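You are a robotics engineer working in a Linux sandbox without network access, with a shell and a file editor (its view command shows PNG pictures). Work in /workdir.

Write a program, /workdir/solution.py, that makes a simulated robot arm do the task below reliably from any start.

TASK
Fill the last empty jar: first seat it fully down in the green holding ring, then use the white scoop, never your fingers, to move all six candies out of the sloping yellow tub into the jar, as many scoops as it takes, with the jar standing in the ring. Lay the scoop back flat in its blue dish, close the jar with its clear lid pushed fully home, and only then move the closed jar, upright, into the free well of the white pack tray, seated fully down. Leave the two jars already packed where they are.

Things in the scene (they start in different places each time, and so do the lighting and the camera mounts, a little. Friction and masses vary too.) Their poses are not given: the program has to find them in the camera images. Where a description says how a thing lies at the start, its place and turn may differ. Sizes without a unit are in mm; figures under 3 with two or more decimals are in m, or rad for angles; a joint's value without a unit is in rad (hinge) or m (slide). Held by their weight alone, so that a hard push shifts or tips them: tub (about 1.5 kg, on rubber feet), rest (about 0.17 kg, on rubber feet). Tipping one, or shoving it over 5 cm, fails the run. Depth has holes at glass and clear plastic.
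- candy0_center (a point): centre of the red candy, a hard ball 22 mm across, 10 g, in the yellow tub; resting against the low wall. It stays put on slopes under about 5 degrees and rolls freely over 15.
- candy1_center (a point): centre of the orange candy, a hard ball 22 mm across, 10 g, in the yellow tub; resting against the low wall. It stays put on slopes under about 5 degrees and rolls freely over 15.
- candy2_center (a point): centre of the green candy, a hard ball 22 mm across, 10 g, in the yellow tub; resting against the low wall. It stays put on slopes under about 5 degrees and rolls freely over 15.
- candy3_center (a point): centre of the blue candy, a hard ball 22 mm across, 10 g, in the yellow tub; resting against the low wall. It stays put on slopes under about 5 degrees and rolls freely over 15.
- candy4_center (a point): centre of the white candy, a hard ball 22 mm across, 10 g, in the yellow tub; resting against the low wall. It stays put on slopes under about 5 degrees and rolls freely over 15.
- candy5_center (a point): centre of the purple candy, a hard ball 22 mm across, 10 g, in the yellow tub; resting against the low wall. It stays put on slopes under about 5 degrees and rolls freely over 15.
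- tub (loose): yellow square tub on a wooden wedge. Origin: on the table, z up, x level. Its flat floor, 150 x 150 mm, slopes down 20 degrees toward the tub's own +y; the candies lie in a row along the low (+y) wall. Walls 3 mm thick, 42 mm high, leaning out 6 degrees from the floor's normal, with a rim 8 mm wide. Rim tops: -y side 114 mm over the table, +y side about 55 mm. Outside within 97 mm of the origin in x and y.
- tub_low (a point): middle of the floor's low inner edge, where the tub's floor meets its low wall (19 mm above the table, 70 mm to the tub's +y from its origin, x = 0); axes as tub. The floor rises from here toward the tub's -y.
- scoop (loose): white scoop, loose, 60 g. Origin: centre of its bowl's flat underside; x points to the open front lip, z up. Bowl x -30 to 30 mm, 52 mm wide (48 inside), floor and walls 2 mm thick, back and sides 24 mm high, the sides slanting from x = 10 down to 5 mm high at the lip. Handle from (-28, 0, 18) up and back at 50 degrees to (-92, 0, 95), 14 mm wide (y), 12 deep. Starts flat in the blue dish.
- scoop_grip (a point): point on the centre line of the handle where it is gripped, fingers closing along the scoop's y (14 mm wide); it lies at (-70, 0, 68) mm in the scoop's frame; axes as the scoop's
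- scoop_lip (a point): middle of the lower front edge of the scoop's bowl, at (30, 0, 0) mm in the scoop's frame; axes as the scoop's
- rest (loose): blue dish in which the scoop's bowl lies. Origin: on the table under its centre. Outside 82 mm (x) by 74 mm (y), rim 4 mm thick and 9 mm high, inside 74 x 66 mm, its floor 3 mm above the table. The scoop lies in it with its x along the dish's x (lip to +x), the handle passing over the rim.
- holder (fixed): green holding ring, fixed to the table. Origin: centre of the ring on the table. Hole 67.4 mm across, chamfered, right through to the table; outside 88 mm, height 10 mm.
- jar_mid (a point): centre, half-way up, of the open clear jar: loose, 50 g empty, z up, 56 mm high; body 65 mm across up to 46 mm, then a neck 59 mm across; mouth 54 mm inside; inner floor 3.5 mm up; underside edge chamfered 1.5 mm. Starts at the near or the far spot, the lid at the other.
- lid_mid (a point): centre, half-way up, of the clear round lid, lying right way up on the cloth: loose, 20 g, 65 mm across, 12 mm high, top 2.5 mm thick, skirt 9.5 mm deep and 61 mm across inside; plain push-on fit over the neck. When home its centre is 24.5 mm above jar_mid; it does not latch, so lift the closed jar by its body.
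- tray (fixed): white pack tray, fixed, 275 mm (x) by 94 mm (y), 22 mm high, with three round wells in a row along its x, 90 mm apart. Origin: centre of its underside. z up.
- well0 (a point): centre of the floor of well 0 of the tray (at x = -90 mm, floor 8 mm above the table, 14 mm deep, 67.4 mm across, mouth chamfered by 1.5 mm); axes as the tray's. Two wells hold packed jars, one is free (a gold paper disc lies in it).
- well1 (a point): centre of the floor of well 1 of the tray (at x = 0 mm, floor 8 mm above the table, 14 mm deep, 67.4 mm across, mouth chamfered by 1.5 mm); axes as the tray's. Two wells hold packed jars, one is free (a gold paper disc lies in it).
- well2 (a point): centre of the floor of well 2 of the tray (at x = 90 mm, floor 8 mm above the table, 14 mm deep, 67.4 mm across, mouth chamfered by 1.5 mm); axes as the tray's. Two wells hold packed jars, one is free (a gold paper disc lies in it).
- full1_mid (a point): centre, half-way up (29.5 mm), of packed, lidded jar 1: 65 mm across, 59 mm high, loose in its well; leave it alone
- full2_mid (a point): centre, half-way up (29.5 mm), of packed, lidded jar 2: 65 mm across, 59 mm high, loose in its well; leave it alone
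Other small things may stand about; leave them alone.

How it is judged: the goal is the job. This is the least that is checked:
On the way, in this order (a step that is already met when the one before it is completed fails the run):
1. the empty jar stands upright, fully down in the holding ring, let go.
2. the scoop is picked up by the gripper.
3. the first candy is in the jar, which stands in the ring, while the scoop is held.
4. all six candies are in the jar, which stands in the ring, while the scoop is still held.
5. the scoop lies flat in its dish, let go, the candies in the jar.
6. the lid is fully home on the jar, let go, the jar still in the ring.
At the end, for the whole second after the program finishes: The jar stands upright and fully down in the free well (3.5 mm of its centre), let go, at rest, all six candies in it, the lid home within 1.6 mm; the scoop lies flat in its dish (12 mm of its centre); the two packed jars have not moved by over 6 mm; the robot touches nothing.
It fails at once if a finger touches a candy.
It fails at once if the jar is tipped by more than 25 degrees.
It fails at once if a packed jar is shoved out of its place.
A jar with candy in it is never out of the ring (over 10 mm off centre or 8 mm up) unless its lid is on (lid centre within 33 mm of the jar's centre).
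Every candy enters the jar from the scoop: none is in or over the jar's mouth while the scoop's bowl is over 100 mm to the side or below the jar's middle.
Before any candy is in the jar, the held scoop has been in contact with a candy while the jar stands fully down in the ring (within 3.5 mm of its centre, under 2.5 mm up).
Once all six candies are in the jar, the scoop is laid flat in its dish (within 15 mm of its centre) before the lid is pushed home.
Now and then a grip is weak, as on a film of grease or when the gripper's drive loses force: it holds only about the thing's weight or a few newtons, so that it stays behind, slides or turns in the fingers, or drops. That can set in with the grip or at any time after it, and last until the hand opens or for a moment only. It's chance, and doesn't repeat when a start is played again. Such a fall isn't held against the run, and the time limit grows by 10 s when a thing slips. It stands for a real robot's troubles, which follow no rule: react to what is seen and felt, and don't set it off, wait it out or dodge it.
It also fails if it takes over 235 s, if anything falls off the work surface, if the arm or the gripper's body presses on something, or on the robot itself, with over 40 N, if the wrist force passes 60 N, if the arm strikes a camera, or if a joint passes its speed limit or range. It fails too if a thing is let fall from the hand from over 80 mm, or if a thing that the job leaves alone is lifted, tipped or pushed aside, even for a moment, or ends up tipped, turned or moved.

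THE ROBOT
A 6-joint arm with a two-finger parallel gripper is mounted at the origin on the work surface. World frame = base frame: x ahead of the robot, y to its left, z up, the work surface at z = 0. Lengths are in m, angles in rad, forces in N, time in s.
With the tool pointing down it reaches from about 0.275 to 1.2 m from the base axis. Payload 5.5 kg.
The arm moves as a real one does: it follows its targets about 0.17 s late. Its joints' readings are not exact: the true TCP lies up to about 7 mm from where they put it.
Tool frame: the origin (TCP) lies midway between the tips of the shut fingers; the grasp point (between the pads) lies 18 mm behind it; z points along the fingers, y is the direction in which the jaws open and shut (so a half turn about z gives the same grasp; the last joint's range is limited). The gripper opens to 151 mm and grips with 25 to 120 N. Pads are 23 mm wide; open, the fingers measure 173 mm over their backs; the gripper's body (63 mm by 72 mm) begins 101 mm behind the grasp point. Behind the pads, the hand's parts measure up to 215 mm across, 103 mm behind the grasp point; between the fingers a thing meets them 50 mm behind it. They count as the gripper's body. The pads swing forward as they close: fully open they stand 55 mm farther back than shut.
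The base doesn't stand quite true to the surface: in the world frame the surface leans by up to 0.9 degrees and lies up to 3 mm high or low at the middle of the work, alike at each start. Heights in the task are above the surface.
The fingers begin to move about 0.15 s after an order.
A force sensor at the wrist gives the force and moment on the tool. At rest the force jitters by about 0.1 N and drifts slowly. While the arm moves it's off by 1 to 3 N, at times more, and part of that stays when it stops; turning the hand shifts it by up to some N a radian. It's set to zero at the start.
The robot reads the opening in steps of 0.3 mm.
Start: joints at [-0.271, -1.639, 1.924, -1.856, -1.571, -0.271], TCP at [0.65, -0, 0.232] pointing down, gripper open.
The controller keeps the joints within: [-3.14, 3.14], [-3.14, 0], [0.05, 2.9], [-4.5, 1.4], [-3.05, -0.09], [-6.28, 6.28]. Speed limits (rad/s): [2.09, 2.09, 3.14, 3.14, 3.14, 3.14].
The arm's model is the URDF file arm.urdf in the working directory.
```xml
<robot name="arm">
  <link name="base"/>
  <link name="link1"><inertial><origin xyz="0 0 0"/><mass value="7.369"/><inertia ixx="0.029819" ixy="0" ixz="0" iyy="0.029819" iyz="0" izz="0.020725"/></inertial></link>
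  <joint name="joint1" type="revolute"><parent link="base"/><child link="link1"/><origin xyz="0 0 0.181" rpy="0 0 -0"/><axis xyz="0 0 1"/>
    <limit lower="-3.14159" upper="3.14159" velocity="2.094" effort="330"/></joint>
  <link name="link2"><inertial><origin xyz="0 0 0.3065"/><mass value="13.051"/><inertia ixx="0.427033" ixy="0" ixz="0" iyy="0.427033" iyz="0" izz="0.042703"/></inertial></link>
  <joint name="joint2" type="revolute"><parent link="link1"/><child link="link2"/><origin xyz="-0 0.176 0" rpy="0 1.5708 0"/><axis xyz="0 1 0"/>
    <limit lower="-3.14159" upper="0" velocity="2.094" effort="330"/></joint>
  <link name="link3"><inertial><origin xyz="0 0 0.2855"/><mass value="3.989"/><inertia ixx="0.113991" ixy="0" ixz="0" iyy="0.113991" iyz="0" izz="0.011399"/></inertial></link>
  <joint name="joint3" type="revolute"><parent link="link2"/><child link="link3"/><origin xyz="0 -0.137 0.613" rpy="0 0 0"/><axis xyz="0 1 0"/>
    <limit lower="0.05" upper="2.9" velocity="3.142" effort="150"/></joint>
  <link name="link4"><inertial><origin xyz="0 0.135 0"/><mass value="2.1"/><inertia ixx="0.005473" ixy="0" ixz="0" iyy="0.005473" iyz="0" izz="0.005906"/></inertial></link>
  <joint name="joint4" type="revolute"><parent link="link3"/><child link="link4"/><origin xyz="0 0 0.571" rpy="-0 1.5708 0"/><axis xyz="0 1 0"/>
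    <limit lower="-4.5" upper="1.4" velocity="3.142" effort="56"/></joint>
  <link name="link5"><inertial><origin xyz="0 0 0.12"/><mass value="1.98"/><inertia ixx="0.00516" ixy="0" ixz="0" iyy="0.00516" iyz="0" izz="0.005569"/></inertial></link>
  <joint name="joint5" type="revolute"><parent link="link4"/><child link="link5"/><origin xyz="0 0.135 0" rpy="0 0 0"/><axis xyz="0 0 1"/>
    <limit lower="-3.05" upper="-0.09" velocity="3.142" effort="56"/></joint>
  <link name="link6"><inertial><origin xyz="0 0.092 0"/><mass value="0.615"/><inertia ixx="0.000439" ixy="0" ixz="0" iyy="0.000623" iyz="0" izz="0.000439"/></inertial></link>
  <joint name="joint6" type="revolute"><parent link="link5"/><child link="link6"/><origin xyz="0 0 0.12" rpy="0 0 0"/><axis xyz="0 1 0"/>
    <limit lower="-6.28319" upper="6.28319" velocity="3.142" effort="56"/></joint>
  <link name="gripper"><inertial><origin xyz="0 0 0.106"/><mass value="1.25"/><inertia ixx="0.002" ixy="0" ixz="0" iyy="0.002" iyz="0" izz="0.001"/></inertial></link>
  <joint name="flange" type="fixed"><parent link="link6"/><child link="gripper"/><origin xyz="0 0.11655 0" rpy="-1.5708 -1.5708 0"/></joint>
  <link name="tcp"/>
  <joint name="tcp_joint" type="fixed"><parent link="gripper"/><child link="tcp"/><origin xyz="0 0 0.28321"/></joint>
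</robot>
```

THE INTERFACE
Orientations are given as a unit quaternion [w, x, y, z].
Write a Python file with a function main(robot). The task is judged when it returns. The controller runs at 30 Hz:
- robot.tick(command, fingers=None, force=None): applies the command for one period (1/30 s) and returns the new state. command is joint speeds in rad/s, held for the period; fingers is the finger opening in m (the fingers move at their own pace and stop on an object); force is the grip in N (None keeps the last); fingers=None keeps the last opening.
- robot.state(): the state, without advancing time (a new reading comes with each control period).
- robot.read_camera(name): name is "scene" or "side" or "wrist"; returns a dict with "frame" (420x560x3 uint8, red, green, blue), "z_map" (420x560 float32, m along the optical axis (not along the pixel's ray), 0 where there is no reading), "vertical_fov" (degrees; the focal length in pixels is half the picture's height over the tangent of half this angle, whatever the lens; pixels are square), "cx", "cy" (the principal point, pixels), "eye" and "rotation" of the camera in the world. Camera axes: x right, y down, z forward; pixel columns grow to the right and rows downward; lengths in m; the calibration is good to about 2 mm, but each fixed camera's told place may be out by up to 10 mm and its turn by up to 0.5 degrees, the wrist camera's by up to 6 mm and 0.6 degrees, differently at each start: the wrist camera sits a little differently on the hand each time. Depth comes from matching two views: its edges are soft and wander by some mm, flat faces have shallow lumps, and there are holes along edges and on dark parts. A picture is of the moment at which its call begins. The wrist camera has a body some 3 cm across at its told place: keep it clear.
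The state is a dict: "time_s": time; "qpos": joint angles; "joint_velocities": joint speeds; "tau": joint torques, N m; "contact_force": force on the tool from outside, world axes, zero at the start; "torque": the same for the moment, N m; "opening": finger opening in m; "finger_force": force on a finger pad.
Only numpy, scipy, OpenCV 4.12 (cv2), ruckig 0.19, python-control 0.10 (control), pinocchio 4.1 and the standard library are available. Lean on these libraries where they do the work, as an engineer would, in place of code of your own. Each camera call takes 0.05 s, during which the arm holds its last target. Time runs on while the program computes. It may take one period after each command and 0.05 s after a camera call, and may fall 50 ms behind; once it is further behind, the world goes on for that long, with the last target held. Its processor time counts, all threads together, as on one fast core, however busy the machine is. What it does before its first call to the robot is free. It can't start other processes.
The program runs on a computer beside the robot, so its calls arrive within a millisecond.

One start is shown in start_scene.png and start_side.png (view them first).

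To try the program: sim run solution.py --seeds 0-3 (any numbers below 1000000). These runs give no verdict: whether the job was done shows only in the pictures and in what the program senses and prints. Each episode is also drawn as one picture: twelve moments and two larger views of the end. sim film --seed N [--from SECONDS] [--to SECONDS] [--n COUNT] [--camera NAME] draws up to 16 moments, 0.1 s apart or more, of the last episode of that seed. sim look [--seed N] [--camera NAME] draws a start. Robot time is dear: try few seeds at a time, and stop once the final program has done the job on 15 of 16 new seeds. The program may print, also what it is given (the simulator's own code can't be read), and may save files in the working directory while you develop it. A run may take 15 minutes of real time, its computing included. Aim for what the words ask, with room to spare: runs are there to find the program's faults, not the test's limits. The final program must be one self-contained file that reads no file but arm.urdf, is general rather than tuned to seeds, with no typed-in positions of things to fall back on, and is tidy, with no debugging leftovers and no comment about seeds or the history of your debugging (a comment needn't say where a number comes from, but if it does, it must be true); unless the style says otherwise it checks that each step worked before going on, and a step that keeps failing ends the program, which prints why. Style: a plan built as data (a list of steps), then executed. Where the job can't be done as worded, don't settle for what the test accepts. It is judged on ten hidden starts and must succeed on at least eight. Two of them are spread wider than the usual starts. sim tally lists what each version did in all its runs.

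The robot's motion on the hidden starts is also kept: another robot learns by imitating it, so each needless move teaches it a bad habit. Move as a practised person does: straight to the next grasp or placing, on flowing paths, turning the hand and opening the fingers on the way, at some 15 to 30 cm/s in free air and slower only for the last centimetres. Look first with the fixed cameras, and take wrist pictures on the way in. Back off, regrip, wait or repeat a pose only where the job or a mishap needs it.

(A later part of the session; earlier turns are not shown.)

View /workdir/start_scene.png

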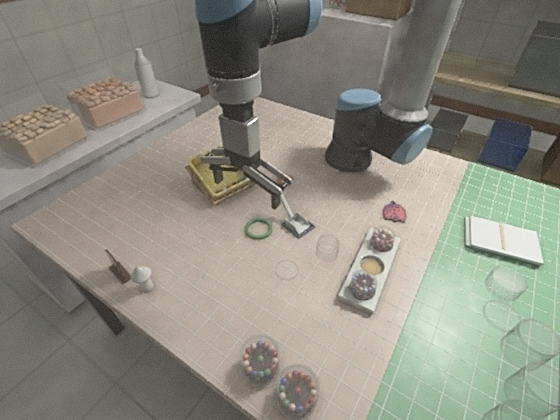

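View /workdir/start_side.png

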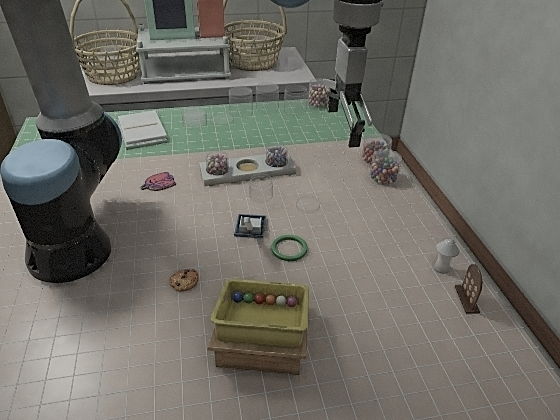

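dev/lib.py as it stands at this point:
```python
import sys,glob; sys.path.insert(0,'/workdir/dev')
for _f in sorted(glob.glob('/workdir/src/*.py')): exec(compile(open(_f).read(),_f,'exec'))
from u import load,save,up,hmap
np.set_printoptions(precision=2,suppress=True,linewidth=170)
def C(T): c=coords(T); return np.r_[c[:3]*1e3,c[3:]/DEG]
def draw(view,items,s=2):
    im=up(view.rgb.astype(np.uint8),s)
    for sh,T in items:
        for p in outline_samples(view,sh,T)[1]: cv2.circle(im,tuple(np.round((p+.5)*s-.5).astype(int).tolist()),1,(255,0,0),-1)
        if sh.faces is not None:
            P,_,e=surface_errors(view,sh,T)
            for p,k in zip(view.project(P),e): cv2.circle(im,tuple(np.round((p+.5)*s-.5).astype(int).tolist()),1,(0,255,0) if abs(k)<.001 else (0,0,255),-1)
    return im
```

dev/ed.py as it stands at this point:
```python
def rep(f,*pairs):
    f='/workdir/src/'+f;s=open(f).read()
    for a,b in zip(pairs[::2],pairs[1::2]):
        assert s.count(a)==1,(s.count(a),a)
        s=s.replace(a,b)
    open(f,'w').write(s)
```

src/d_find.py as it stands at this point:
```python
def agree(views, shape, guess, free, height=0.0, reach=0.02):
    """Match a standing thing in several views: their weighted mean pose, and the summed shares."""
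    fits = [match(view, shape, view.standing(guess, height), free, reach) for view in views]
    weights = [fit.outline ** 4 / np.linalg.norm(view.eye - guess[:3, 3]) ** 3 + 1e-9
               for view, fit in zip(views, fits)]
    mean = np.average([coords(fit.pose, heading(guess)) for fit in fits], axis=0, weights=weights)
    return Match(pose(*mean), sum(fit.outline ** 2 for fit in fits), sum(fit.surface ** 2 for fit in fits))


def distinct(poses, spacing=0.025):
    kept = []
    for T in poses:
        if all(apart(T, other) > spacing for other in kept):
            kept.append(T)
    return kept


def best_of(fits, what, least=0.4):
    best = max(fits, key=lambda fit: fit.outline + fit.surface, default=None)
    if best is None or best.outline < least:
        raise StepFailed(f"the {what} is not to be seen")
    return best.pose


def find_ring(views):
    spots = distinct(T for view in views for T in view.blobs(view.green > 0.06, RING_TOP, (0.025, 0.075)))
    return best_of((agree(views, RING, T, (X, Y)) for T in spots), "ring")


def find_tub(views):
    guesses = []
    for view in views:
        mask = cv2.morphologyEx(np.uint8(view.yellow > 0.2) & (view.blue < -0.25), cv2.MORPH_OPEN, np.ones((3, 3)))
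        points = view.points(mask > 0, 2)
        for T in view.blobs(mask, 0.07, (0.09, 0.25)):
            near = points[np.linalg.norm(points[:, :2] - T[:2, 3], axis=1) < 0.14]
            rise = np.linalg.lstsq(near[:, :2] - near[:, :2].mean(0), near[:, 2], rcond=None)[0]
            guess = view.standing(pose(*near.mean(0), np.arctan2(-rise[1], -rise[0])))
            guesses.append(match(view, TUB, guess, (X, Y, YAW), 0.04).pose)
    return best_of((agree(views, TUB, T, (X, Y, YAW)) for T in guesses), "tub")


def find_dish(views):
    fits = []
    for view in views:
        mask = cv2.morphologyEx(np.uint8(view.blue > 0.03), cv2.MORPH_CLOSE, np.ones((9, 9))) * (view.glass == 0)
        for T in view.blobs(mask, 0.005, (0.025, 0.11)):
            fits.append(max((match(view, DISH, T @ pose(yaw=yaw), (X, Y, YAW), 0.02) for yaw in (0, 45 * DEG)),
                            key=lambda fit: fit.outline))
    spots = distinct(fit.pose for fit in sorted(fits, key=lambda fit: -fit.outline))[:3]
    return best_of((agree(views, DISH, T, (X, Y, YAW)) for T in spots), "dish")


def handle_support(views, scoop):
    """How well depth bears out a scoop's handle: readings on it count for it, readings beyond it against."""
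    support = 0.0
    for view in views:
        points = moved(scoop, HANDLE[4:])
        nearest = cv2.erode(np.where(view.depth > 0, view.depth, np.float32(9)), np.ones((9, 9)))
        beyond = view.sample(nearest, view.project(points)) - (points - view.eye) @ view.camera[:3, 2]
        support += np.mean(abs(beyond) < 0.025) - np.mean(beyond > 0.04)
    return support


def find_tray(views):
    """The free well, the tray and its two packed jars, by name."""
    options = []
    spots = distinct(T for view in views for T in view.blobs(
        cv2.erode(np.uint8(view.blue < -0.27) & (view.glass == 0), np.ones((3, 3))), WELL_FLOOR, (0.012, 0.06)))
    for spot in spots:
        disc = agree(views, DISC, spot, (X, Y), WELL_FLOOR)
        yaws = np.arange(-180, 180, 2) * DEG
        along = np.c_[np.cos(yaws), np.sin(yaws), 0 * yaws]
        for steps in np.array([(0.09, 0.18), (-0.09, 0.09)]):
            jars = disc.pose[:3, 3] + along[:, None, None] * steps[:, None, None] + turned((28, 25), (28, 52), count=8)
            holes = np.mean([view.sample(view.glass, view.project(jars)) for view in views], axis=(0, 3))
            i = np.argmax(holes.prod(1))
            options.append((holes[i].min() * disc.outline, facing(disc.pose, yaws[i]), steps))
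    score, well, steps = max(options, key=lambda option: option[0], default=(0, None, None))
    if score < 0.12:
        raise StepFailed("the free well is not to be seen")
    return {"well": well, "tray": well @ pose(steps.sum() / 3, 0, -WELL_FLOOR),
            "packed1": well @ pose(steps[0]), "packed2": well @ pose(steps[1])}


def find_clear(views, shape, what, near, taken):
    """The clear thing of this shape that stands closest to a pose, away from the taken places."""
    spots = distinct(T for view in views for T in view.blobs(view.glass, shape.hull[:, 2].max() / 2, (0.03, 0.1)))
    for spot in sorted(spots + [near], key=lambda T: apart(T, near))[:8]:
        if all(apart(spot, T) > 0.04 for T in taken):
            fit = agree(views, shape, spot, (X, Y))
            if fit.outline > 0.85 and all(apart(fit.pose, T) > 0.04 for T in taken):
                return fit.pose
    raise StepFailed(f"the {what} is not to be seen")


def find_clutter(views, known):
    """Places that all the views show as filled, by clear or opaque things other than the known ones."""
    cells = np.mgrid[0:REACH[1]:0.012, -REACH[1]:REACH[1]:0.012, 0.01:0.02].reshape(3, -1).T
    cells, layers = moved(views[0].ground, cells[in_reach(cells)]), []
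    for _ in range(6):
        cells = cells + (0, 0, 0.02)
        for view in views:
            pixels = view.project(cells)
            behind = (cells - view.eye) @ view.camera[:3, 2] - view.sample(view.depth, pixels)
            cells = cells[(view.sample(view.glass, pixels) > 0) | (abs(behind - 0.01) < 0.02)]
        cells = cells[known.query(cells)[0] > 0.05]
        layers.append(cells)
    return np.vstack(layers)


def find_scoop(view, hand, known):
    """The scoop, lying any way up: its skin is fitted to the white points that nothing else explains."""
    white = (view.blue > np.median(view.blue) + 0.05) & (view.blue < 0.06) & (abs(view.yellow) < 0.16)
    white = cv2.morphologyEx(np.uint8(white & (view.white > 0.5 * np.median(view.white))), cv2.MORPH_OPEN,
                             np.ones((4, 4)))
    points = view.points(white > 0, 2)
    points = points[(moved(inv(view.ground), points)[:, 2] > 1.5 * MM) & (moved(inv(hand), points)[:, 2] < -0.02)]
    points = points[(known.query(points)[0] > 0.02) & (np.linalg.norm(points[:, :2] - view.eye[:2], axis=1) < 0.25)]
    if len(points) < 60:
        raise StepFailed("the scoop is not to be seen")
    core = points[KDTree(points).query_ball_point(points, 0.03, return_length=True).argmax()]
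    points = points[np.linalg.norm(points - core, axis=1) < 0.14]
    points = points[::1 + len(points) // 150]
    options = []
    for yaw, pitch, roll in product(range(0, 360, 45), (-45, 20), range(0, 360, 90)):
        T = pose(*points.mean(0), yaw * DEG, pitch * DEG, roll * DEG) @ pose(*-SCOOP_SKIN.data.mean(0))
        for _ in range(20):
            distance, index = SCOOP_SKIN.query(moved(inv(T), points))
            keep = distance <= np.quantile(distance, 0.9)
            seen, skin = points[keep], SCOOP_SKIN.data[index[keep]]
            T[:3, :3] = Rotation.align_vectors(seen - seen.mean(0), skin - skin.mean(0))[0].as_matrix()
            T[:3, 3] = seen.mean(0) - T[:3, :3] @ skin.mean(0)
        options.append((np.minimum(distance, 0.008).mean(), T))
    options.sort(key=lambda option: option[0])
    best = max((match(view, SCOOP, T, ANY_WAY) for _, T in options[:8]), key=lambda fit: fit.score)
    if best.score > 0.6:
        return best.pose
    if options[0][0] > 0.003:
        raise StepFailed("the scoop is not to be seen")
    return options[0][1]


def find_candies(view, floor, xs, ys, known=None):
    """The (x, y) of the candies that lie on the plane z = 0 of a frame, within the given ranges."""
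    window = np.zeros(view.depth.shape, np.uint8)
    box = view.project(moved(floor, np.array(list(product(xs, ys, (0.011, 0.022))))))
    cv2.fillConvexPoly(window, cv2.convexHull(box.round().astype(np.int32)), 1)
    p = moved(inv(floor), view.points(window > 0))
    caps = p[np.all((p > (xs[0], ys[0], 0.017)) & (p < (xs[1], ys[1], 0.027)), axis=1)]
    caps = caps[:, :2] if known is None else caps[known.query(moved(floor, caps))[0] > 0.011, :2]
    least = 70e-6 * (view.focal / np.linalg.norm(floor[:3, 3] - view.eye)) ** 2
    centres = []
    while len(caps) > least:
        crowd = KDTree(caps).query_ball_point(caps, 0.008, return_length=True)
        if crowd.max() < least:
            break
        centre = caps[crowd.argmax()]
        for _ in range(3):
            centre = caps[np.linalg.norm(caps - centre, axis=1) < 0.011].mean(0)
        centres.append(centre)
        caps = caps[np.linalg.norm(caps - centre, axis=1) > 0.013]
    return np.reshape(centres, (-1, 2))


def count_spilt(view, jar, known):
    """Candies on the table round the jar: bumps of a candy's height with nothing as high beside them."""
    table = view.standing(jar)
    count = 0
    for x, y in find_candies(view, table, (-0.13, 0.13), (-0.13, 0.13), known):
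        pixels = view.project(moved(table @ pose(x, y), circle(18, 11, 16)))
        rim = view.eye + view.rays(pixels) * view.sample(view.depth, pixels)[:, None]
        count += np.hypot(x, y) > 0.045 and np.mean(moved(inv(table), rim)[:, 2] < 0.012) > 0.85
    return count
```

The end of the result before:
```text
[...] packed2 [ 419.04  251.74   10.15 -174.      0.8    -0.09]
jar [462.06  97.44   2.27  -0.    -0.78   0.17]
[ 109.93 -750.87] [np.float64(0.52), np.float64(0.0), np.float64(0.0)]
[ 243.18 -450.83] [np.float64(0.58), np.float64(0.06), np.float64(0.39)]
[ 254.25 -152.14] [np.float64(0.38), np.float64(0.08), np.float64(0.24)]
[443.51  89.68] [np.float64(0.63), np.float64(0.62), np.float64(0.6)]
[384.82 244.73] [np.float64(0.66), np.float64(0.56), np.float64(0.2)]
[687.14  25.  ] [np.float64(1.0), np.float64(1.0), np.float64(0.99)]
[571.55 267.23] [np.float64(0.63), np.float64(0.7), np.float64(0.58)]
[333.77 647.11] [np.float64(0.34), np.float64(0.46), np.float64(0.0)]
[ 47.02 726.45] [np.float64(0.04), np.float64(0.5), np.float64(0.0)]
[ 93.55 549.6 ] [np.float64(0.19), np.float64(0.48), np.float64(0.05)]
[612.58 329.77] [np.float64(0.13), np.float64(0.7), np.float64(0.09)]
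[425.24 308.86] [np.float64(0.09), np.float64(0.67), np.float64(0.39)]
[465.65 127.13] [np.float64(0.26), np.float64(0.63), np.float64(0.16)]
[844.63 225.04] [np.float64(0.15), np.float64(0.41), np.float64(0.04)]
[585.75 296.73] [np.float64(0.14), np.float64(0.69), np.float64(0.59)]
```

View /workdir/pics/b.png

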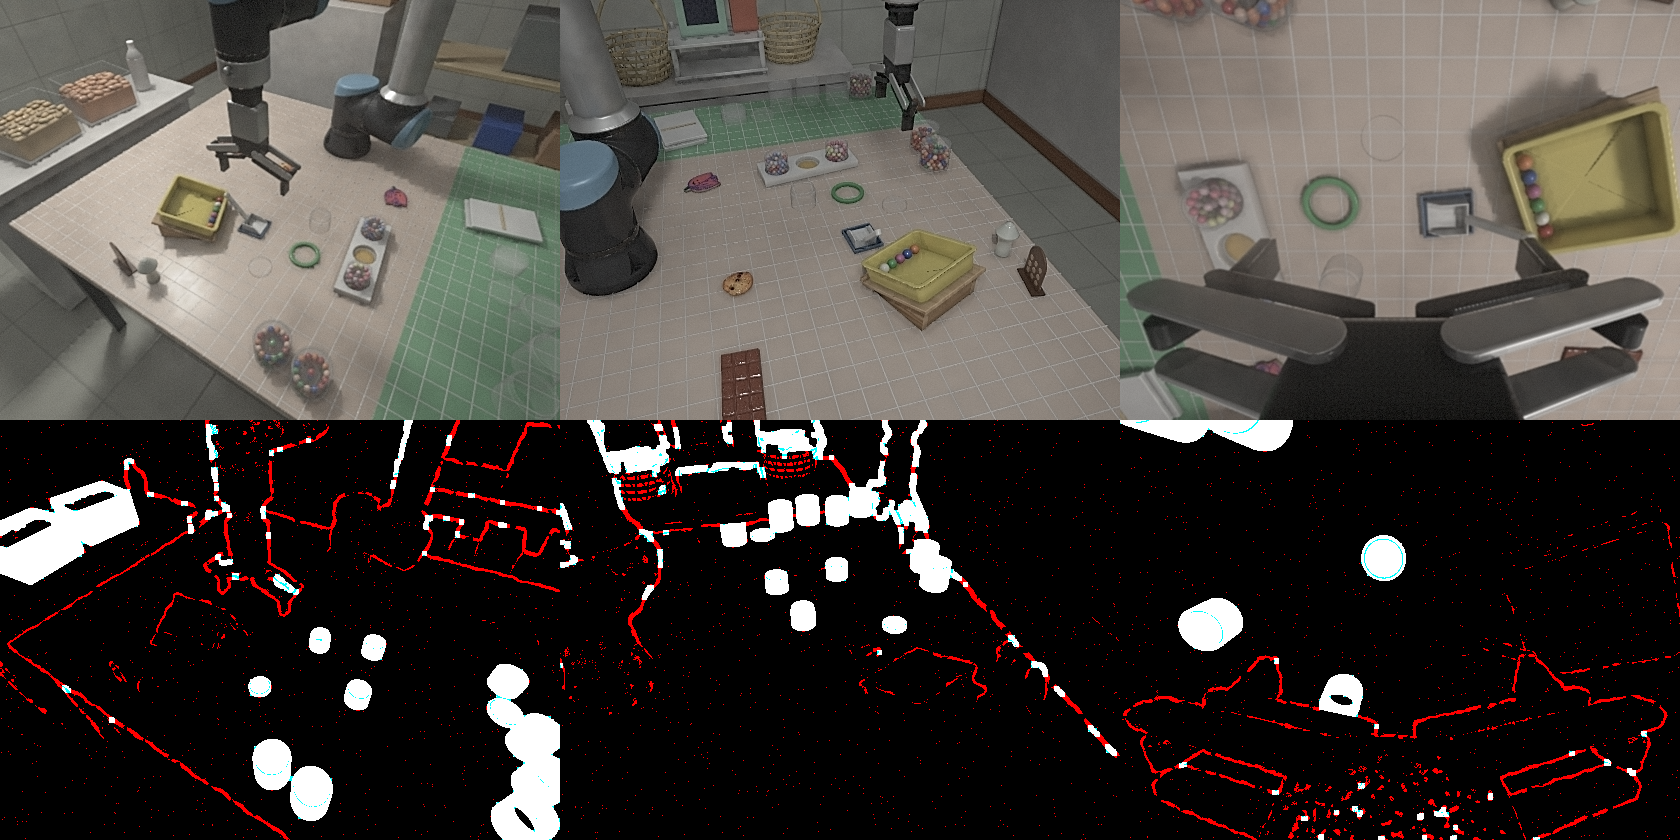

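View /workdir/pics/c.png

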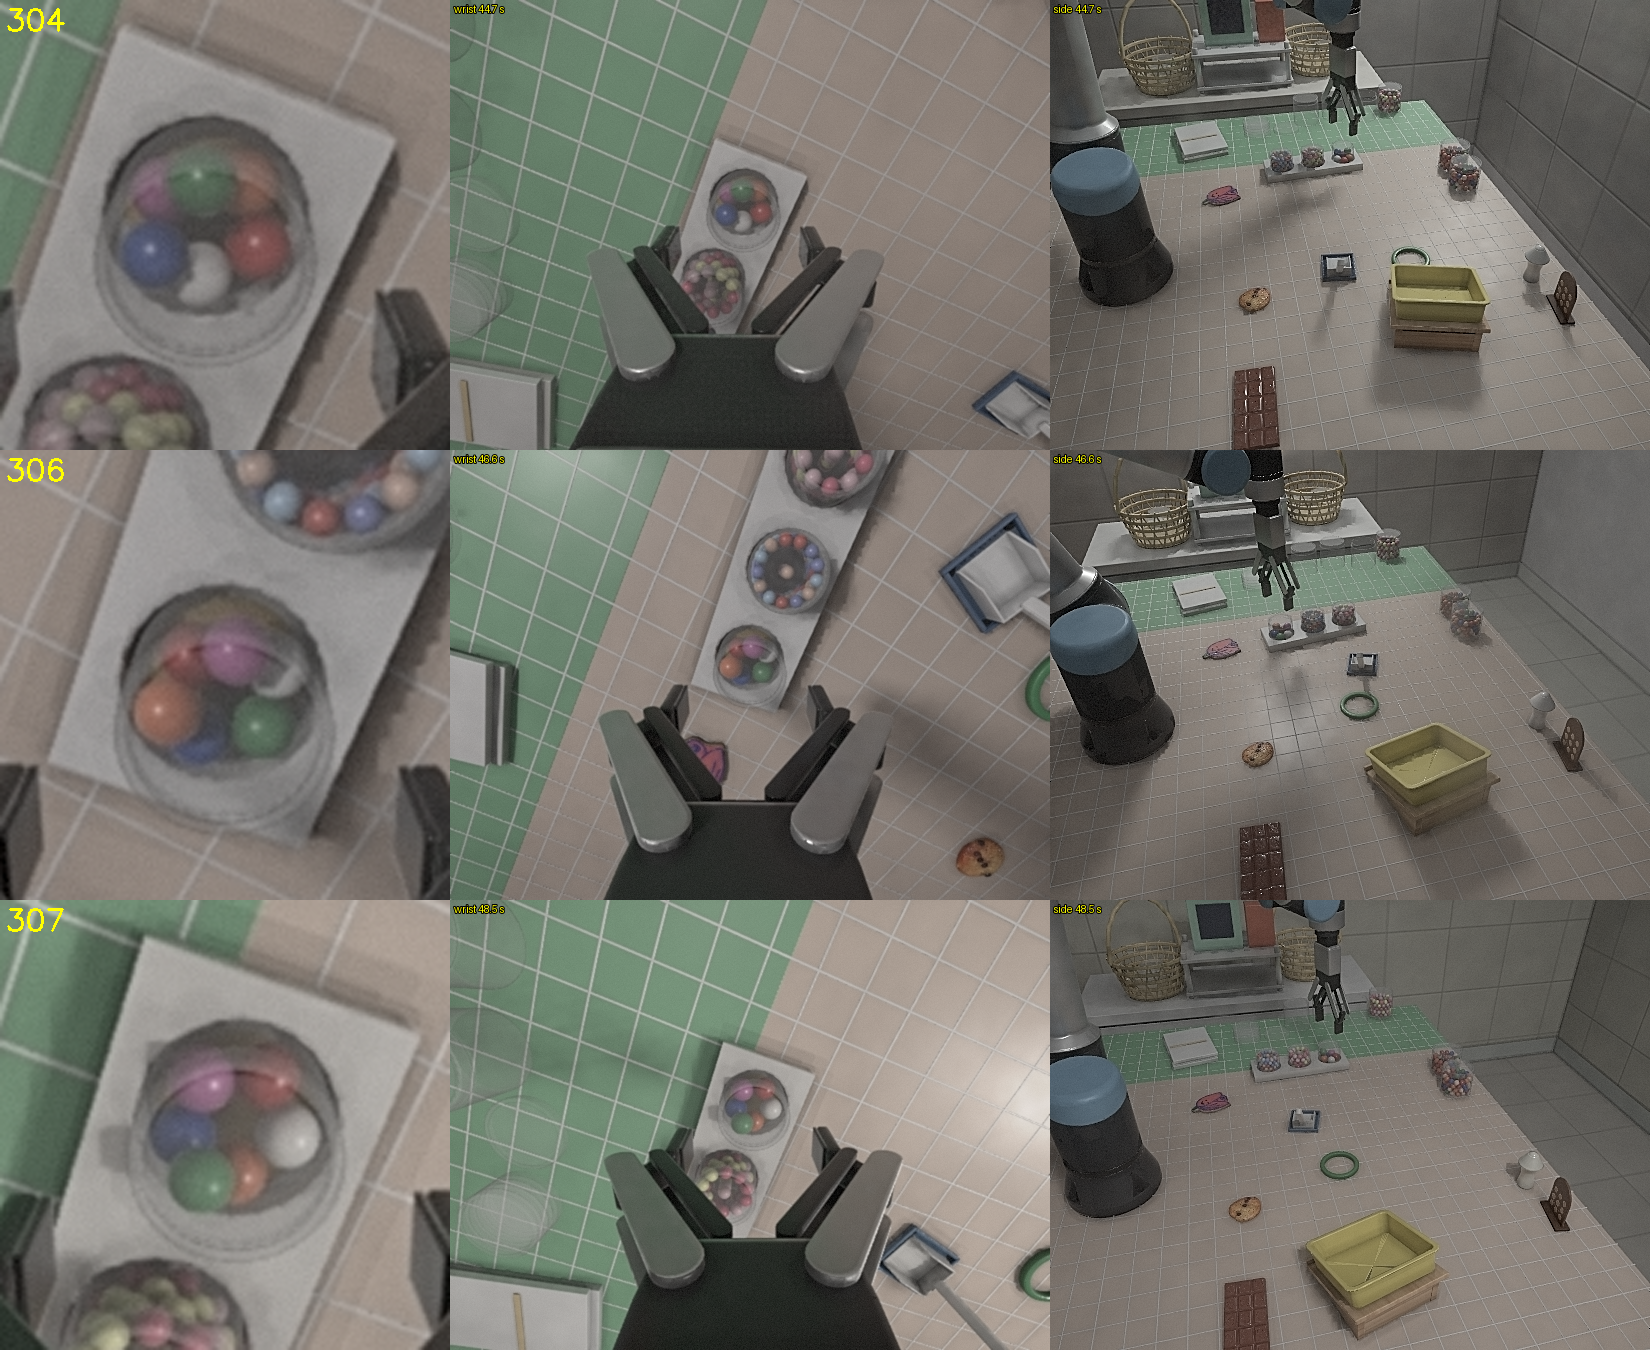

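```bash
cd /workdir; cat > dev/t23.py <<'E'
import lib
from lib import *
import glob
def starts():
    for f in sorted(glob.glob('data/s[0-9]*.pkl')):yield f[5:-4],load(f)
    for s in (10,11,12,13,200,201,202,203,300,301,305):yield s,{p['name']:p for p in load(f'data/r{s}.pkl')[1][:3]}
class R:
    def __init__(s,d):s.d=d
    def state(s):return dict(qpos=[-0.271,-1.639,1.924,-1.856,-1.571,-0.271])
    def read_camera(s,n):return s.d[n]
if __name__=='__main__':
  bo=lib.best_of;M={}
  def b2(fits,what,least=.4):
    fits=list(fits);T=bo(fits,what,least)
    M[what]=(max(f.outline+f.surface for f in fits),max([f.outline+f.surface for f in fits if apart(f.pose,T)>.03]+[0]));return T
  lib.best_of=b2
  for s,d in starts():
    j=Job(R(d))
    try:j.survey()
    except StepFailed as e:print(e)
    V=j.look_around();mid=pose(*(j.at['ring']+j.at['tray'])[:3,3]/2);o=''
    for sh,taken in ((JAR,j.packed()),(LID,j.packed()+[j.at['jar']])):
        sp=distinct(T for v in V for T in v.blobs(v.glass,sh.hull[:,2].max()/2,(0.03,0.1)))
        F=sorted((agree(V,sh,T,(X,Y)) for T in sp),key=lambda f:2*apart(f.pose,mid)-f.outline);F=[f for f in F if all(apart(f.pose,T)>.05 for T in taken)]
        G=[f for f in F if apart(f.pose,F[0].pose)>.04];h=max(G,key=lambda f:f.outline)
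        o+=' | '+' '.join('%.2f@%.2f'%(f.outline,apart(f.pose,mid)) for f in (F[0],G[0],h))
    print(s,o,'|',' '.join('%s %.1f/%.1f'%(k[:2],*v) for k,v in M.items()))
E
python3 dev/t23.py
```

```text
s0  | 3.00@0.04 0.73@0.07 0.73@0.07 | 3.00@0.07 0.09@0.27 0.37@0.81 | ha 1.9/0.0 ri 5.9/0.7 tu 2.4/0.0 di 1.9/0.0
s1  | 2.93@0.03 0.46@0.16 0.46@0.16 | 2.16@0.18 0.18@0.31 0.25@0.46 | ha 1.9/0.0 ri 5.6/0.8 tu 1.2/0.0 di 1.8/0.1
s100  | 3.00@0.09 0.68@0.06 0.68@0.06 | 2.71@0.07 0.34@0.28 0.38@0.69 | ha 1.9/0.0 ri 6.0/0.6 tu 2.2/0.0 di 2.8/0.0
s101  | 3.00@0.09 0.78@0.17 0.78@0.17 | 2.56@0.17 0.28@0.34 0.42@0.94 | ha 1.9/0.0 ri 4.7/1.2 tu 3.1/0.0 di 3.0/0.4
s102  | 2.55@0.11 0.74@0.09 0.74@0.09 | 3.00@0.09 0.32@0.30 0.45@0.54 | ha 1.9/0.0 ri 6.0/0.5 tu 1.9/0.0 di 3.0/0.1
s103  | 2.82@0.08 0.56@0.12 0.57@0.50 | 2.96@0.12 0.34@0.31 0.41@0.75 | ha 1.9/0.0 ri 6.0/0.5 tu 2.5/0.0 di 2.0/0.3
s104  | 2.99@0.08 0.75@0.06 0.75@0.06 | 3.00@0.06 0.14@0.29 0.29@0.43 | ha 1.9/0.0 ri 6.0/0.7 tu 1.4/0.0 di 1.8/0.4
s105  | 3.00@0.03 0.73@0.18 0.73@0.18 | 3.00@0.18 0.25@0.42 0.26@0.52 | ha 1.9/0.0 ri 4.1/0.9 tu 2.6/0.0 di 2.0/0.4
s106  | 3.00@0.07 0.73@0.15 0.73@0.15 | 2.43@0.15 0.18@0.29 0.33@0.54 | ha 1.9/0.0 ri 5.6/0.5 tu 1.2/0.0 di 1.9/0.2
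s107  | 2.86@0.04 0.77@0.18 0.77@0.18 | 2.98@0.18 0.19@0.33 0.38@1.05 | ha 1.9/0.0 ri 6.0/0.5 tu 1.2/0.0 di 2.5/0.5
s108  | 3.00@0.09 0.70@0.10 0.70@0.10 | 2.99@0.10 0.15@0.29 0.32@0.62 | ha 1.9/0.0 ri 5.4/0.9 tu 1.8/0.0 di 2.9/0.5
s109  | 2.99@0.09 0.74@0.11 0.74@0.11 | 2.99@0.11 0.20@0.30 0.28@0.42 | ha 1.9/0.0 ri 6.0/0.7 tu 1.3/0.1 di 2.7/0.5
s110  | 3.00@0.09 0.50@0.13 0.51@0.44 | 3.00@0.13 0.27@0.12 0.42@0.72 | ha 1.8/0.0 ri 6.0/0.8 tu 3.1/0.0 di 2.1/0.0
s111  | 2.67@0.04 0.83@0.12 0.83@0.12 | 3.00@0.12 0.19@0.30 0.31@0.52 | ha 1.9/0.0 ri 5.9/0.8 tu 2.7/0.0 di 2.7/0.3
s112  | 3.00@0.10 0.70@0.10 0.70@0.10 | 3.00@0.11 0.15@0.31 0.50@0.49 | ha 1.9/0.0 ri 5.9/0.9 tu 2.2/0.0 di 2.0/0.5
s113  | 3.00@0.17 0.50@0.18 0.50@0.18 | 2.00@0.19 0.52@0.31 0.54@0.62 | ha 1.8/0.0 ri 6.0/0.8 tu 1.8/0.0 di 1.9/0.6
s114  | 2.99@0.08 0.70@0.20 0.70@0.20 | 3.00@0.20 0.21@0.30 0.29@0.59 | ha 1.9/0.0 ri 4.7/1.0 tu 2.2/0.0 di 2.3/0.1
s115  | 2.87@0.07 0.76@0.22 0.76@0.22 | 3.00@0.22 0.54@0.46 0.54@0.46 | ha 1.9/0.0 ri 6.0/0.0 tu 3.1/0.0 di 2.3/0.3
s116  | 2.63@0.06 0.48@0.19 0.48@0.19 | 2.02@0.19 0.30@0.27 0.30@0.27 | ha 1.9/0.0 ri 4.6/0.8 tu 2.0/0.0 di 2.0/0.3
s117  | 3.00@0.23 0.68@0.02 0.68@0.02 | 2.53@0.02 0.20@0.32 0.28@0.52 | ha 1.9/0.0 ri 6.0/0.7 tu 2.1/0.0 di 3.9/0.4
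s118  | 2.63@0.07 0.61@0.06 0.61@0.06 | 2.95@0.06 0.54@0.50 0.54@0.50 | ha 1.9/0.0 ri 5.4/0.7 tu 2.3/0.0 di 2.0/0.0
s119  | 3.00@0.04 0.78@0.12 0.78@0.12 | 2.90@0.12 0.17@0.32 0.33@0.52 | ha 1.8/0.0 ri 6.0/0.7 tu 1.9/0.0 di 1.7/0.4
s120  | 2.43@0.11 0.71@0.12 0.71@0.12 | 2.99@0.12 0.23@0.33 0.47@0.64 | ha 1.9/0.0 ri 6.0/0.7 tu 1.7/0.0 di 2.4/0.1
s121  | 2.00@0.18 0.71@0.05 0.71@0.05 | 2.98@0.05 0.22@0.26 0.41@1.08 | ha 1.9/0.0 ri 5.8/0.9 tu 1.0/0.0 di 2.5/0.1
s122  | 3.00@0.12 0.77@0.09 0.77@0.09 | 2.99@0.09 0.27@0.40 0.38@0.81 | ha 1.9/0.0 ri 5.1/0.7 tu 2.8/0.0 di 2.5/0.4
s123  | 2.46@0.07 0.77@0.09 0.77@0.09 | 2.99@0.09 0.35@0.39 0.37@0.54 | ha 1.9/0.0 ri 5.3/0.6 tu 1.3/0.0 di 2.1/0.3
s124  | 2.14@0.16 0.71@0.08 0.71@0.08 | 3.00@0.08 0.07@0.27 0.35@1.05 | ha 1.9/0.0 ri 6.0/0.7 tu 2.4/0.0 di 1.9/0.2
s125  | 3.00@0.09 0.53@0.17 0.60@0.48 | 2.05@0.18 0.24@0.28 0.32@0.68 | ha 1.9/0.0 ri 5.7/0.6 tu 2.6/0.0 di 2.2/0.3
s126  | 3.00@0.05 0.73@0.16 0.73@0.16 | 2.98@0.16 0.15@0.30 0.37@0.43 | ha 1.9/0.0 ri 5.3/0.6 tu 1.9/0.0 di 2.0/0.4
s127  | 2.14@0.14 0.73@0.10 0.73@0.10 | 3.00@0.10 0.36@0.40 0.41@0.62 | ha 1.9/0.0 ri 6.0/0.8 tu 2.7/0.0 di 3.9/0.5
s128  | 3.00@0.10 0.83@0.08 0.83@0.08 | 2.54@0.08 0.35@0.29 0.35@0.29 | ha 1.9/0.0 ri 6.0/0.4 tu 1.7/0.0 di 1.7/0.6
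s129  | 2.99@0.22 0.59@0.03 0.59@0.03 | 2.18@0.03 0.25@0.20 0.39@0.68 | ha 1.9/0.0 ri 6.0/0.6 tu 1.8/0.0 di 2.7/0.2
s130  | 1.87@0.14 0.73@0.10 0.73@0.10 | 3.00@0.10 0.14@0.33 0.66@0.69 | ha 1.9/0.0 ri 4.9/0.7 tu 1.4/0.0 di 1.9/0.4
s131  | 2.14@0.17 0.70@0.07 0.70@0.07 | 3.00@0.07 0.15@0.28 0.32@0.77 | ha 1.9/0.0 ri 5.1/0.7 tu 2.5/0.0 di 3.3/0.5
s132  | 2.98@0.12 0.72@0.05 0.72@0.05 | 3.00@0.05 0.22@0.29 0.40@0.52 | ha 1.9/0.0 ri 5.9/0.5 tu 1.4/0.0 di 2.2/0.1
s133  | 3.00@0.13 0.71@0.11 0.71@0.11 | 2.10@0.12 0.32@0.27 0.41@1.07 | ha 1.9/0.0 ri 5.8/0.7 tu 1.6/0.0 di 2.9/0.4
s134  | 2.04@0.18 0.72@0.08 0.72@0.08 | 3.00@0.08 0.34@0.26 0.54@0.54 | ha 1.9/0.0 ri 6.0/0.9 tu 2.3/0.0 di 3.6/0.4
s135  | 3.00@0.07 0.52@0.19 0.52@0.19 | 2.99@0.19 0.55@0.31 0.55@0.31 | ha 1.9/0.0 ri 5.4/0.8 tu 2.9/0.0 di 1.8/0.2
s2  | 3.00@0.10 0.72@0.08 0.72@0.08 | 2.96@0.08 0.30@0.28 0.30@0.28 | ha 1.9/0.0 ri 5.7/0.6 tu 2.0/0.0 di 2.4/0.1
s3  | 2.05@0.18 0.73@0.07 0.73@0.07 | 3.00@0.07 0.21@0.32 0.28@0.51 | ha 1.9/0.0 ri 4.4/0.7 tu 3.0/0.0 di 2.9/0.2
s4  | 3.00@0.04 0.71@0.12 0.71@0.12 | 3.00@0.12 0.31@0.28 0.45@0.57 | ha 1.9/0.0 ri 6.0/0.4 tu 2.7/0.0 di 1.7/0.5
s5  | 3.00@0.06 0.62@0.11 0.62@0.11 | 3.00@0.11 0.22@0.28 0.27@0.55 | ha 1.9/0.0 ri 5.2/0.8 tu 3.1/0.0 di 2.0/0.2
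10  | 2.56@0.12 0.56@0.13 0.56@0.13 | 2.99@0.13 0.20@0.31 0.40@0.50 | ha 1.9/0.0 ri 6.0/0.6 tu 3.1/0.0 di 0.9/0.1
11  | 2.26@0.08 0.73@0.11 0.73@0.11 | 2.93@0.11 0.46@0.15 0.46@0.15 | ha 1.9/0.0 ri 4.0/0.6 tu 1.7/0.0 di 1.5/0.3
12  | 3.00@0.19 0.83@0.14 0.83@0.14 | 2.96@0.14 0.52@0.32 0.52@0.32 | ha 1.9/0.0 ri 4.7/1.3 tu 2.1/0.0 di 3.6/0.1
13  | 2.95@0.21 0.53@0.12 0.55@0.44 | 2.10@0.12 0.69@0.19 0.69@0.19 | ha 1.9/0.0 ri 5.6/0.8 tu 3.1/0.0 di 2.0/0.3
200  | 2.01@0.15 0.78@0.08 0.78@0.08 | 2.98@0.08 0.04@0.28 0.58@0.68 | ha 1.9/0.0 ri 6.0/0.7 tu 2.4/0.0 di 2.1/0.0
201  | 2.78@0.11 0.55@0.03 0.62@0.53 | 2.57@0.03 0.23@0.05 0.33@0.54 | ha 1.9/0.0 ri 5.9/0.7 tu 2.0/0.0 di 2.9/0.0
202  | 3.00@0.08 0.75@0.11 0.75@0.11 | 2.99@0.11 0.17@0.32 0.32@1.03 | ha 1.9/0.0 ri 5.4/0.8 tu 1.2/0.0 di 2.0/0.1
203  | 2.36@0.12 0.72@0.23 0.72@0.23 | 3.00@0.23 0.15@0.26 0.33@1.06 | ha 1.9/0.0 ri 6.0/0.6 tu 1.8/0.5 di 1.9/0.6
300  | 2.18@0.12 0.57@0.13 0.57@0.54 | 3.00@0.12 0.33@0.36 0.33@0.36 | ha 1.9/0.0 ri 5.9/0.8 tu 1.6/0.0 di 2.7/0.2
301  | 3.00@0.17 0.52@0.10 0.60@0.50 | 2.30@0.10 0.17@0.38 0.35@0.51 | ha 1.9/0.0 ri 3.5/0.6 tu 1.8/0.0 di 2.3/0.5
the lid is not to be seen
305  | 2.47@0.12 0.74@0.21 0.74@0.21 | 2.99@0.21 0.19@0.31 0.49@0.70 | ha 1.9/0.0 ri 6.0/0.5 tu 3.1/0.0 di 2.0/0.3
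```

```bash
cd /workdir/dev && python3 - <<'E'
from ed import rep
s=open('../src/d_find.py').read();a=s.index('def find_clear');b=s.index('def find_clutter')
rep('d_find.py',s[a:b],'''def find_clear(views, shape, what, near, taken):
    """The clear thing that best fits a shape, away from the taken places; closeness to a pose counts for it."""
    def vacant(T):
        return all(apart(T, other) > 0.04 for other in taken)

    spots = distinct(T for view in views for T in view.blobs(view.glass, shape.hull[:, 2].max() / 2, (0.03, 0.1)))
    fits = [agree(views, shape, T, (X, Y)) for T in spots + [near] if vacant(T) and apart(T, near) < 0.45]
    fits = [fit for fit in fits if fit.outline > 0.85 and vacant(fit.pose)]
    if not fits:
        raise StepFailed(f"the {what} is not to be seen")
    return max(fits, key=lambda fit: fit.outline - 2 * apart(fit.pose, near)).pose


''')
E
cd ..; cat > dev/t24.py <<'E'
from t23 import *
ims=[]
for s,d in starts():
    j=Job(R(d));j.survey();V=j.look_around();o=''
    for k,sh,fr in (('tub',TUB,(X,Y,YAW)),('dish',DISH,(X,Y,YAW)),('well',DISC,(X,Y))):
        M=[match(v,sh,v.standing(j.at[k],WELL_FLOOR*(k=='well')),fr,.02) for v in V]
        o+=f' | {k} '+' '.join('%2d/%2d(%2d)'%(min(99,m.outline*100),min(99,m.surface*100),apart(m.pose,j.at[k])*1e3) if k=='tub' else '%2d(%2d)'%(min(99,m.outline*100),apart(m.pose,j.at[k])*1e3) for m in M)+' =%.2f'%sum(m.outline**2 for m in M)
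    print('%5s'%s,o)
    if s in (10,'s121'):ims.append(np.hstack([draw(v,[(TUB,j.at['tub']),(DISH,j.at['dish'])],1) for v in V]))
save('b',np.vstack(ims))
E
python3 dev/t24.py
```

View /workdir/pics/b.png

```text
   s0  | tub 76/82( 1) 71/55( 1) 32/47( 1) =1.20 | dish 56( 1) 76( 3) 71( 1) =1.42 | well 69( 1) 69( 1) 97( 0) =1.91
   s1  | tub 54/57( 1) 52/41( 2) 29/17( 2) =0.66 | dish 58( 3) 69( 6) 66( 2) =1.26 | well 64( 0) 84( 0)  0( 0) =1.13
 s100  | tub 85/54( 4) 58/48( 6) 43/65( 3) =1.26 | dish 50( 1) 91( 1) 56( 1) =1.41 | well 61( 3) 74( 3)  0( 0) =0.94
 s101  | tub 63/78( 6) 78/58( 3) 50/91( 1) =1.27 | dish 45( 3) 91( 3) 67( 1) =1.51 | well 99( 4) 81( 1) 99( 0) =2.67
 s102  | tub 73/55( 5) 61/51( 2) 58/31( 1) =1.26 | dish 59( 1) 86( 1) 61( 0) =1.48 | well 99( 2) 89( 5) 92( 1) =2.65
 s103  | tub 46/83( 0) 60/47( 2) 55/82( 0) =0.88 | dish 51( 5) 72( 3) 59( 2) =1.14 | well 67( 3) 79( 3) 81( 0) =1.76
 s104  | tub 51/45( 5) 59/52( 3) 46/18( 0) =0.84 | dish 49( 4) 82( 7) 60( 4) =1.28 | well 99( 0) 67( 5) 99( 0) =2.46
 s105  | tub 94/66( 3) 68/50( 7) 35/66( 0) =1.49 | dish 64( 3) 69( 6) 72( 3) =1.42 | well 71( 0) 81( 3) 99( 0) =2.16
 s106  | tub 62/30( 8) 60/47( 5) 32/12( 2) =0.86 | dish 68( 2) 76( 3) 68( 3) =1.51 | well 60( 3) 73( 1) 25(19) =0.96
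 s107  | tub 54/39( 6) 60/42( 1) 43/10( 1) =0.85 | dish 45( 1) 89( 1) 51( 0) =1.27 | well 60( 1) 66( 2)  0( 0) =0.81
 s108  | tub 66/49( 7) 83/39( 3) 44/20( 3) =1.34 | dish 69( 1) 73( 0) 66( 0) =1.46 | well 75( 1) 70( 1) 99( 0) =2.05
 s109  | tub 53/15(13) 69/58( 2) 35/ 8( 1) =0.89 | dish 45( 2) 94( 0) 52( 0) =1.37 | well 99( 0) 76( 5) 99( 0) =2.58
 s110  | tub 43/75( 4) 78/49( 4) 75/94( 0) =1.37 | dish 52( 5) 54( 5) 55( 4) =0.88 | well 99( 3) 86( 0) 99( 1) =2.74
 s111  | tub 58/68( 2) 60/55( 1) 72/83( 0) =1.23 | dish 46( 4) 86( 1) 60( 0) =1.34 | well 99( 2) 76( 2) 99( 0) =2.59
 s112  | tub 82/61( 5) 80/38( 2) 38/42( 2) =1.48 | dish 67( 3) 71( 5) 66( 1) =1.42 | well 99( 0) 70( 2) 99( 0) =2.50
 s113  | tub 60/58( 3) 68/53( 2) 52/25( 0) =1.11 | dish 47( 3) 83( 5) 40( 5) =1.09 | well 99( 3) 72( 4) 85( 1) =2.25
 s114  | tub 69/73( 0) 43/45( 4) 56/66( 0) =0.99 | dish 71( 1) 86( 2) 65( 3) =1.68 | well 63( 0) 68( 2) 20( 1) =0.90
 s115  | tub 88/77( 5) 47/44( 4) 75/82( 1) =1.57 | dish 53( 2) 87( 0) 35( 1) =1.17 | well 57( 1) 76( 1)  0( 0) =0.92
 s116  | tub 35/75( 4) 64/41( 5) 56/57( 1) =0.85 | dish 54( 1) 76( 6) 57( 4) =1.22 | well 99( 1) 91( 7) 93( 0) =2.71
 s117  | tub 77/64( 3) 47/51( 6) 58/46( 0) =1.17 | dish 73( 1) 83( 1) 83( 0) =1.94 | well 63( 3) 92( 2) 25( 3) =1.32
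 s118  | tub 80/63( 6) 76/42( 5) 46/52( 1) =1.46 | dish 50( 1) 68( 4) 71( 2) =1.24 | well 99( 2) 53( 3) 99( 0) =2.29
 s119  | tub 48/62( 5) 75/43( 2) 51/45( 1) =1.06 | dish 34( 4) 80( 3) 52( 2) =1.03 | well 68( 0) 63( 3) 49( 1) =1.12
 s120  | tub 76/28( 6) 72/53( 3) 41/27( 1) =1.28 | dish 34( 2) 87( 1) 55( 0) =1.19 | well 69( 0) 90( 5) 91( 0) =2.14
 s121  | tub 52/55( 5) 34/32( 2) 46/16( 0) =0.61 | dish 67( 2) 74( 3) 62( 2) =1.40 | well 70( 5) 73( 3) 95( 0) =1.94
 s122  | tub 95/86( 1) 63/56( 3) 38/51( 1) =1.45 | dish 68( 0) 63( 3) 62( 0) =1.26 | well 72( 0) 57( 3) 83( 0) =1.55
 s123  | tub 66/37( 5) 58/43( 4) 46/ 9( 0) =1.00 | dish 72( 2) 66( 6) 77( 4) =1.57 | well 64( 2) 81( 3) 83( 0) =1.78
 s124  | tub 58/79( 3) 70/43( 1) 45/71( 1) =1.04 | dish 50( 1) 73( 6) 65( 3) =1.23 | well 66( 1) 65( 6) 93( 0) =1.75
 s125  | tub 76/76( 5) 78/37( 4) 40/69( 1) =1.35 | dish 57( 1) 71( 5) 60( 3) =1.21 | well 71( 2) 85( 5) 95( 0) =2.16
 s126  | tub 58/67( 2) 56/45( 4) 33/62( 4) =0.78 | dish 60( 1) 76( 5) 66( 1) =1.39 | well 71( 1) 73( 2) 30( 3) =1.13
 s127  | tub 76/79( 3) 77/61( 2) 45/51( 1) =1.39 | dish 55( 0) 96( 1) 84( 0) =1.96 | well 57( 2) 80( 2) 12( 4) =0.99
 s128  | tub 58/55( 5) 60/53( 3) 40/46( 0) =0.87 | dish 43( 3) 63( 1) 38( 2) =0.74 | well 61( 2) 73( 3)  0( 0) =0.92
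 s129  | tub 77/28( 9) 72/55( 5) 43/12( 2) =1.32 | dish 12( 3) 98( 0) 61( 0) =1.37 | well 59( 4) 86( 1)  0( 0) =1.11
 s130  | tub 71/17( 3) 55/59( 4) 35/10( 4) =0.95 | dish 51( 3) 69( 5) 57( 4) =1.07 | well 99( 2) 67( 4) 99( 0) =2.46
 s131  | tub 61/80( 4) 49/39( 2) 78/65( 0) =1.23 | dish 39( 2) 98( 1) 73( 0) =1.67 | well 66( 1) 89( 7) 98( 0) =2.20
 s132  | tub 75/22( 7) 58/49( 6) 38/15( 3) =1.05 | dish 48( 0) 66( 1) 65( 0) =1.12 | well 62( 3) 73( 4)  0( 0) =0.93
 s133  | tub 60/53( 8) 78/28( 2) 51/17( 1) =1.25 | dish 58( 0) 90( 3) 52( 1) =1.43 | well 68( 3) 71( 8) 88( 0) =1.76
 s134  | tub 88/77( 1) 57/41( 4) 61/25( 1) =1.50 | dish 56( 1) 99( 0) 71( 0) =1.81 | well 70( 0) 88( 5) 96( 0) =2.20
 s135  | tub 60/82( 1) 55/49( 1) 61/94( 0) =1.05 | dish 43( 0) 66( 5) 62( 3) =1.02 | well 99( 1) 80( 3) 85( 0) =2.37
   s2  | tub 79/48( 7) 80/39( 4) 43/39( 0) =1.46 | dish 69( 2) 46( 4) 71( 0) =1.22 | well 71( 1) 63( 5) 99( 0) =1.92
   s3  | tub 93/82( 1) 18/49( 7) 59/92( 1) =1.25 | dish 59( 2) 82( 9) 66( 1) =1.47 | well 63( 1) 55( 7) 14( 4) =0.73
   s4  | tub 76/81( 2) 68/39( 2) 68/57( 0) =1.51 | dish 27( 3) 83( 4) 58( 2) =1.11 | well 99( 1) 75( 1) 99( 0) =2.57
   s5  | tub 51/87( 3) 61/47( 4) 68/98( 0) =1.11 | dish 48( 1) 78( 0) 38( 1) =1.00 | well 63( 2) 76( 3)  0( 0) =0.99
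   10  | tub 95/81( 3) 73/56( 4) 43/66( 0) =1.62 | dish 35( 4) 20( 5) 55( 0) =0.47 | well 60( 2) 68( 3)  8(20) =0.84
   11  | tub 75/24( 9) 75/56( 4) 30/25( 1) =1.23 | dish 30( 1) 82( 1) 63( 3) =1.17 | well 70( 3) 77( 6) 90( 0) =1.92
   12  | tub 80/63( 3) 63/52( 4) 38/48( 1) =1.20 | dish 54( 1) 97( 2) 73( 0) =1.79 | well 60( 5) 78( 4) 35( 4) =1.11
   13  | tub 50/92( 2) 65/22( 3) 91/81( 0) =1.51 | dish 63( 2) 90( 3) 63( 3) =1.61 | well 65( 2) 76( 2) 48( 1) =1.25
  200  | tub 65/69( 2) 70/42( 3) 72/54( 0) =1.44 | dish 51( 1) 72( 6) 45( 2) =0.99 | well 99( 2) 88( 6) 94( 1) =2.67
  201  | tub 50/74( 5) 80/36( 2) 60/26( 0) =1.26 | dish 45( 1) 93( 2) 63( 0) =1.47 | well 66( 6) 79( 2) 88( 0) =1.85
  202  | tub 58/39( 8) 38/54( 6) 46/27( 1) =0.70 | dish 62( 2) 70( 5) 66( 3) =1.33 | well 63( 6) 70( 2) 69( 1) =1.38
  203  | tub 81/39( 7) 68/51( 5) 36/36( 4) =1.27 | dish 45( 4) 95( 0) 44( 3) =1.32 | well 57( 2) 71( 1) 43( 2) =1.04
  300  | tub 70/47( 5) 59/65( 4) 15/30( 0) =0.87 | dish 51( 0) 86( 1) 60( 0) =1.37 | well 67( 3) 76( 5) 87( 0) =1.80
  301  | tub 83/38( 3) 55/57( 7) 48/32( 2) =1.24 | dish 54( 1) 85( 0) 35( 0) =1.16 | well 65( 2) 71( 3) 83( 0) =1.63
  305  | tub 55/75( 4) 60/49( 1) 85/93( 0) =1.40 | dish 45( 2) 83( 3) 69( 3) =1.39 | well 66( 2) 71( 3) 63( 0) =1.36
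```

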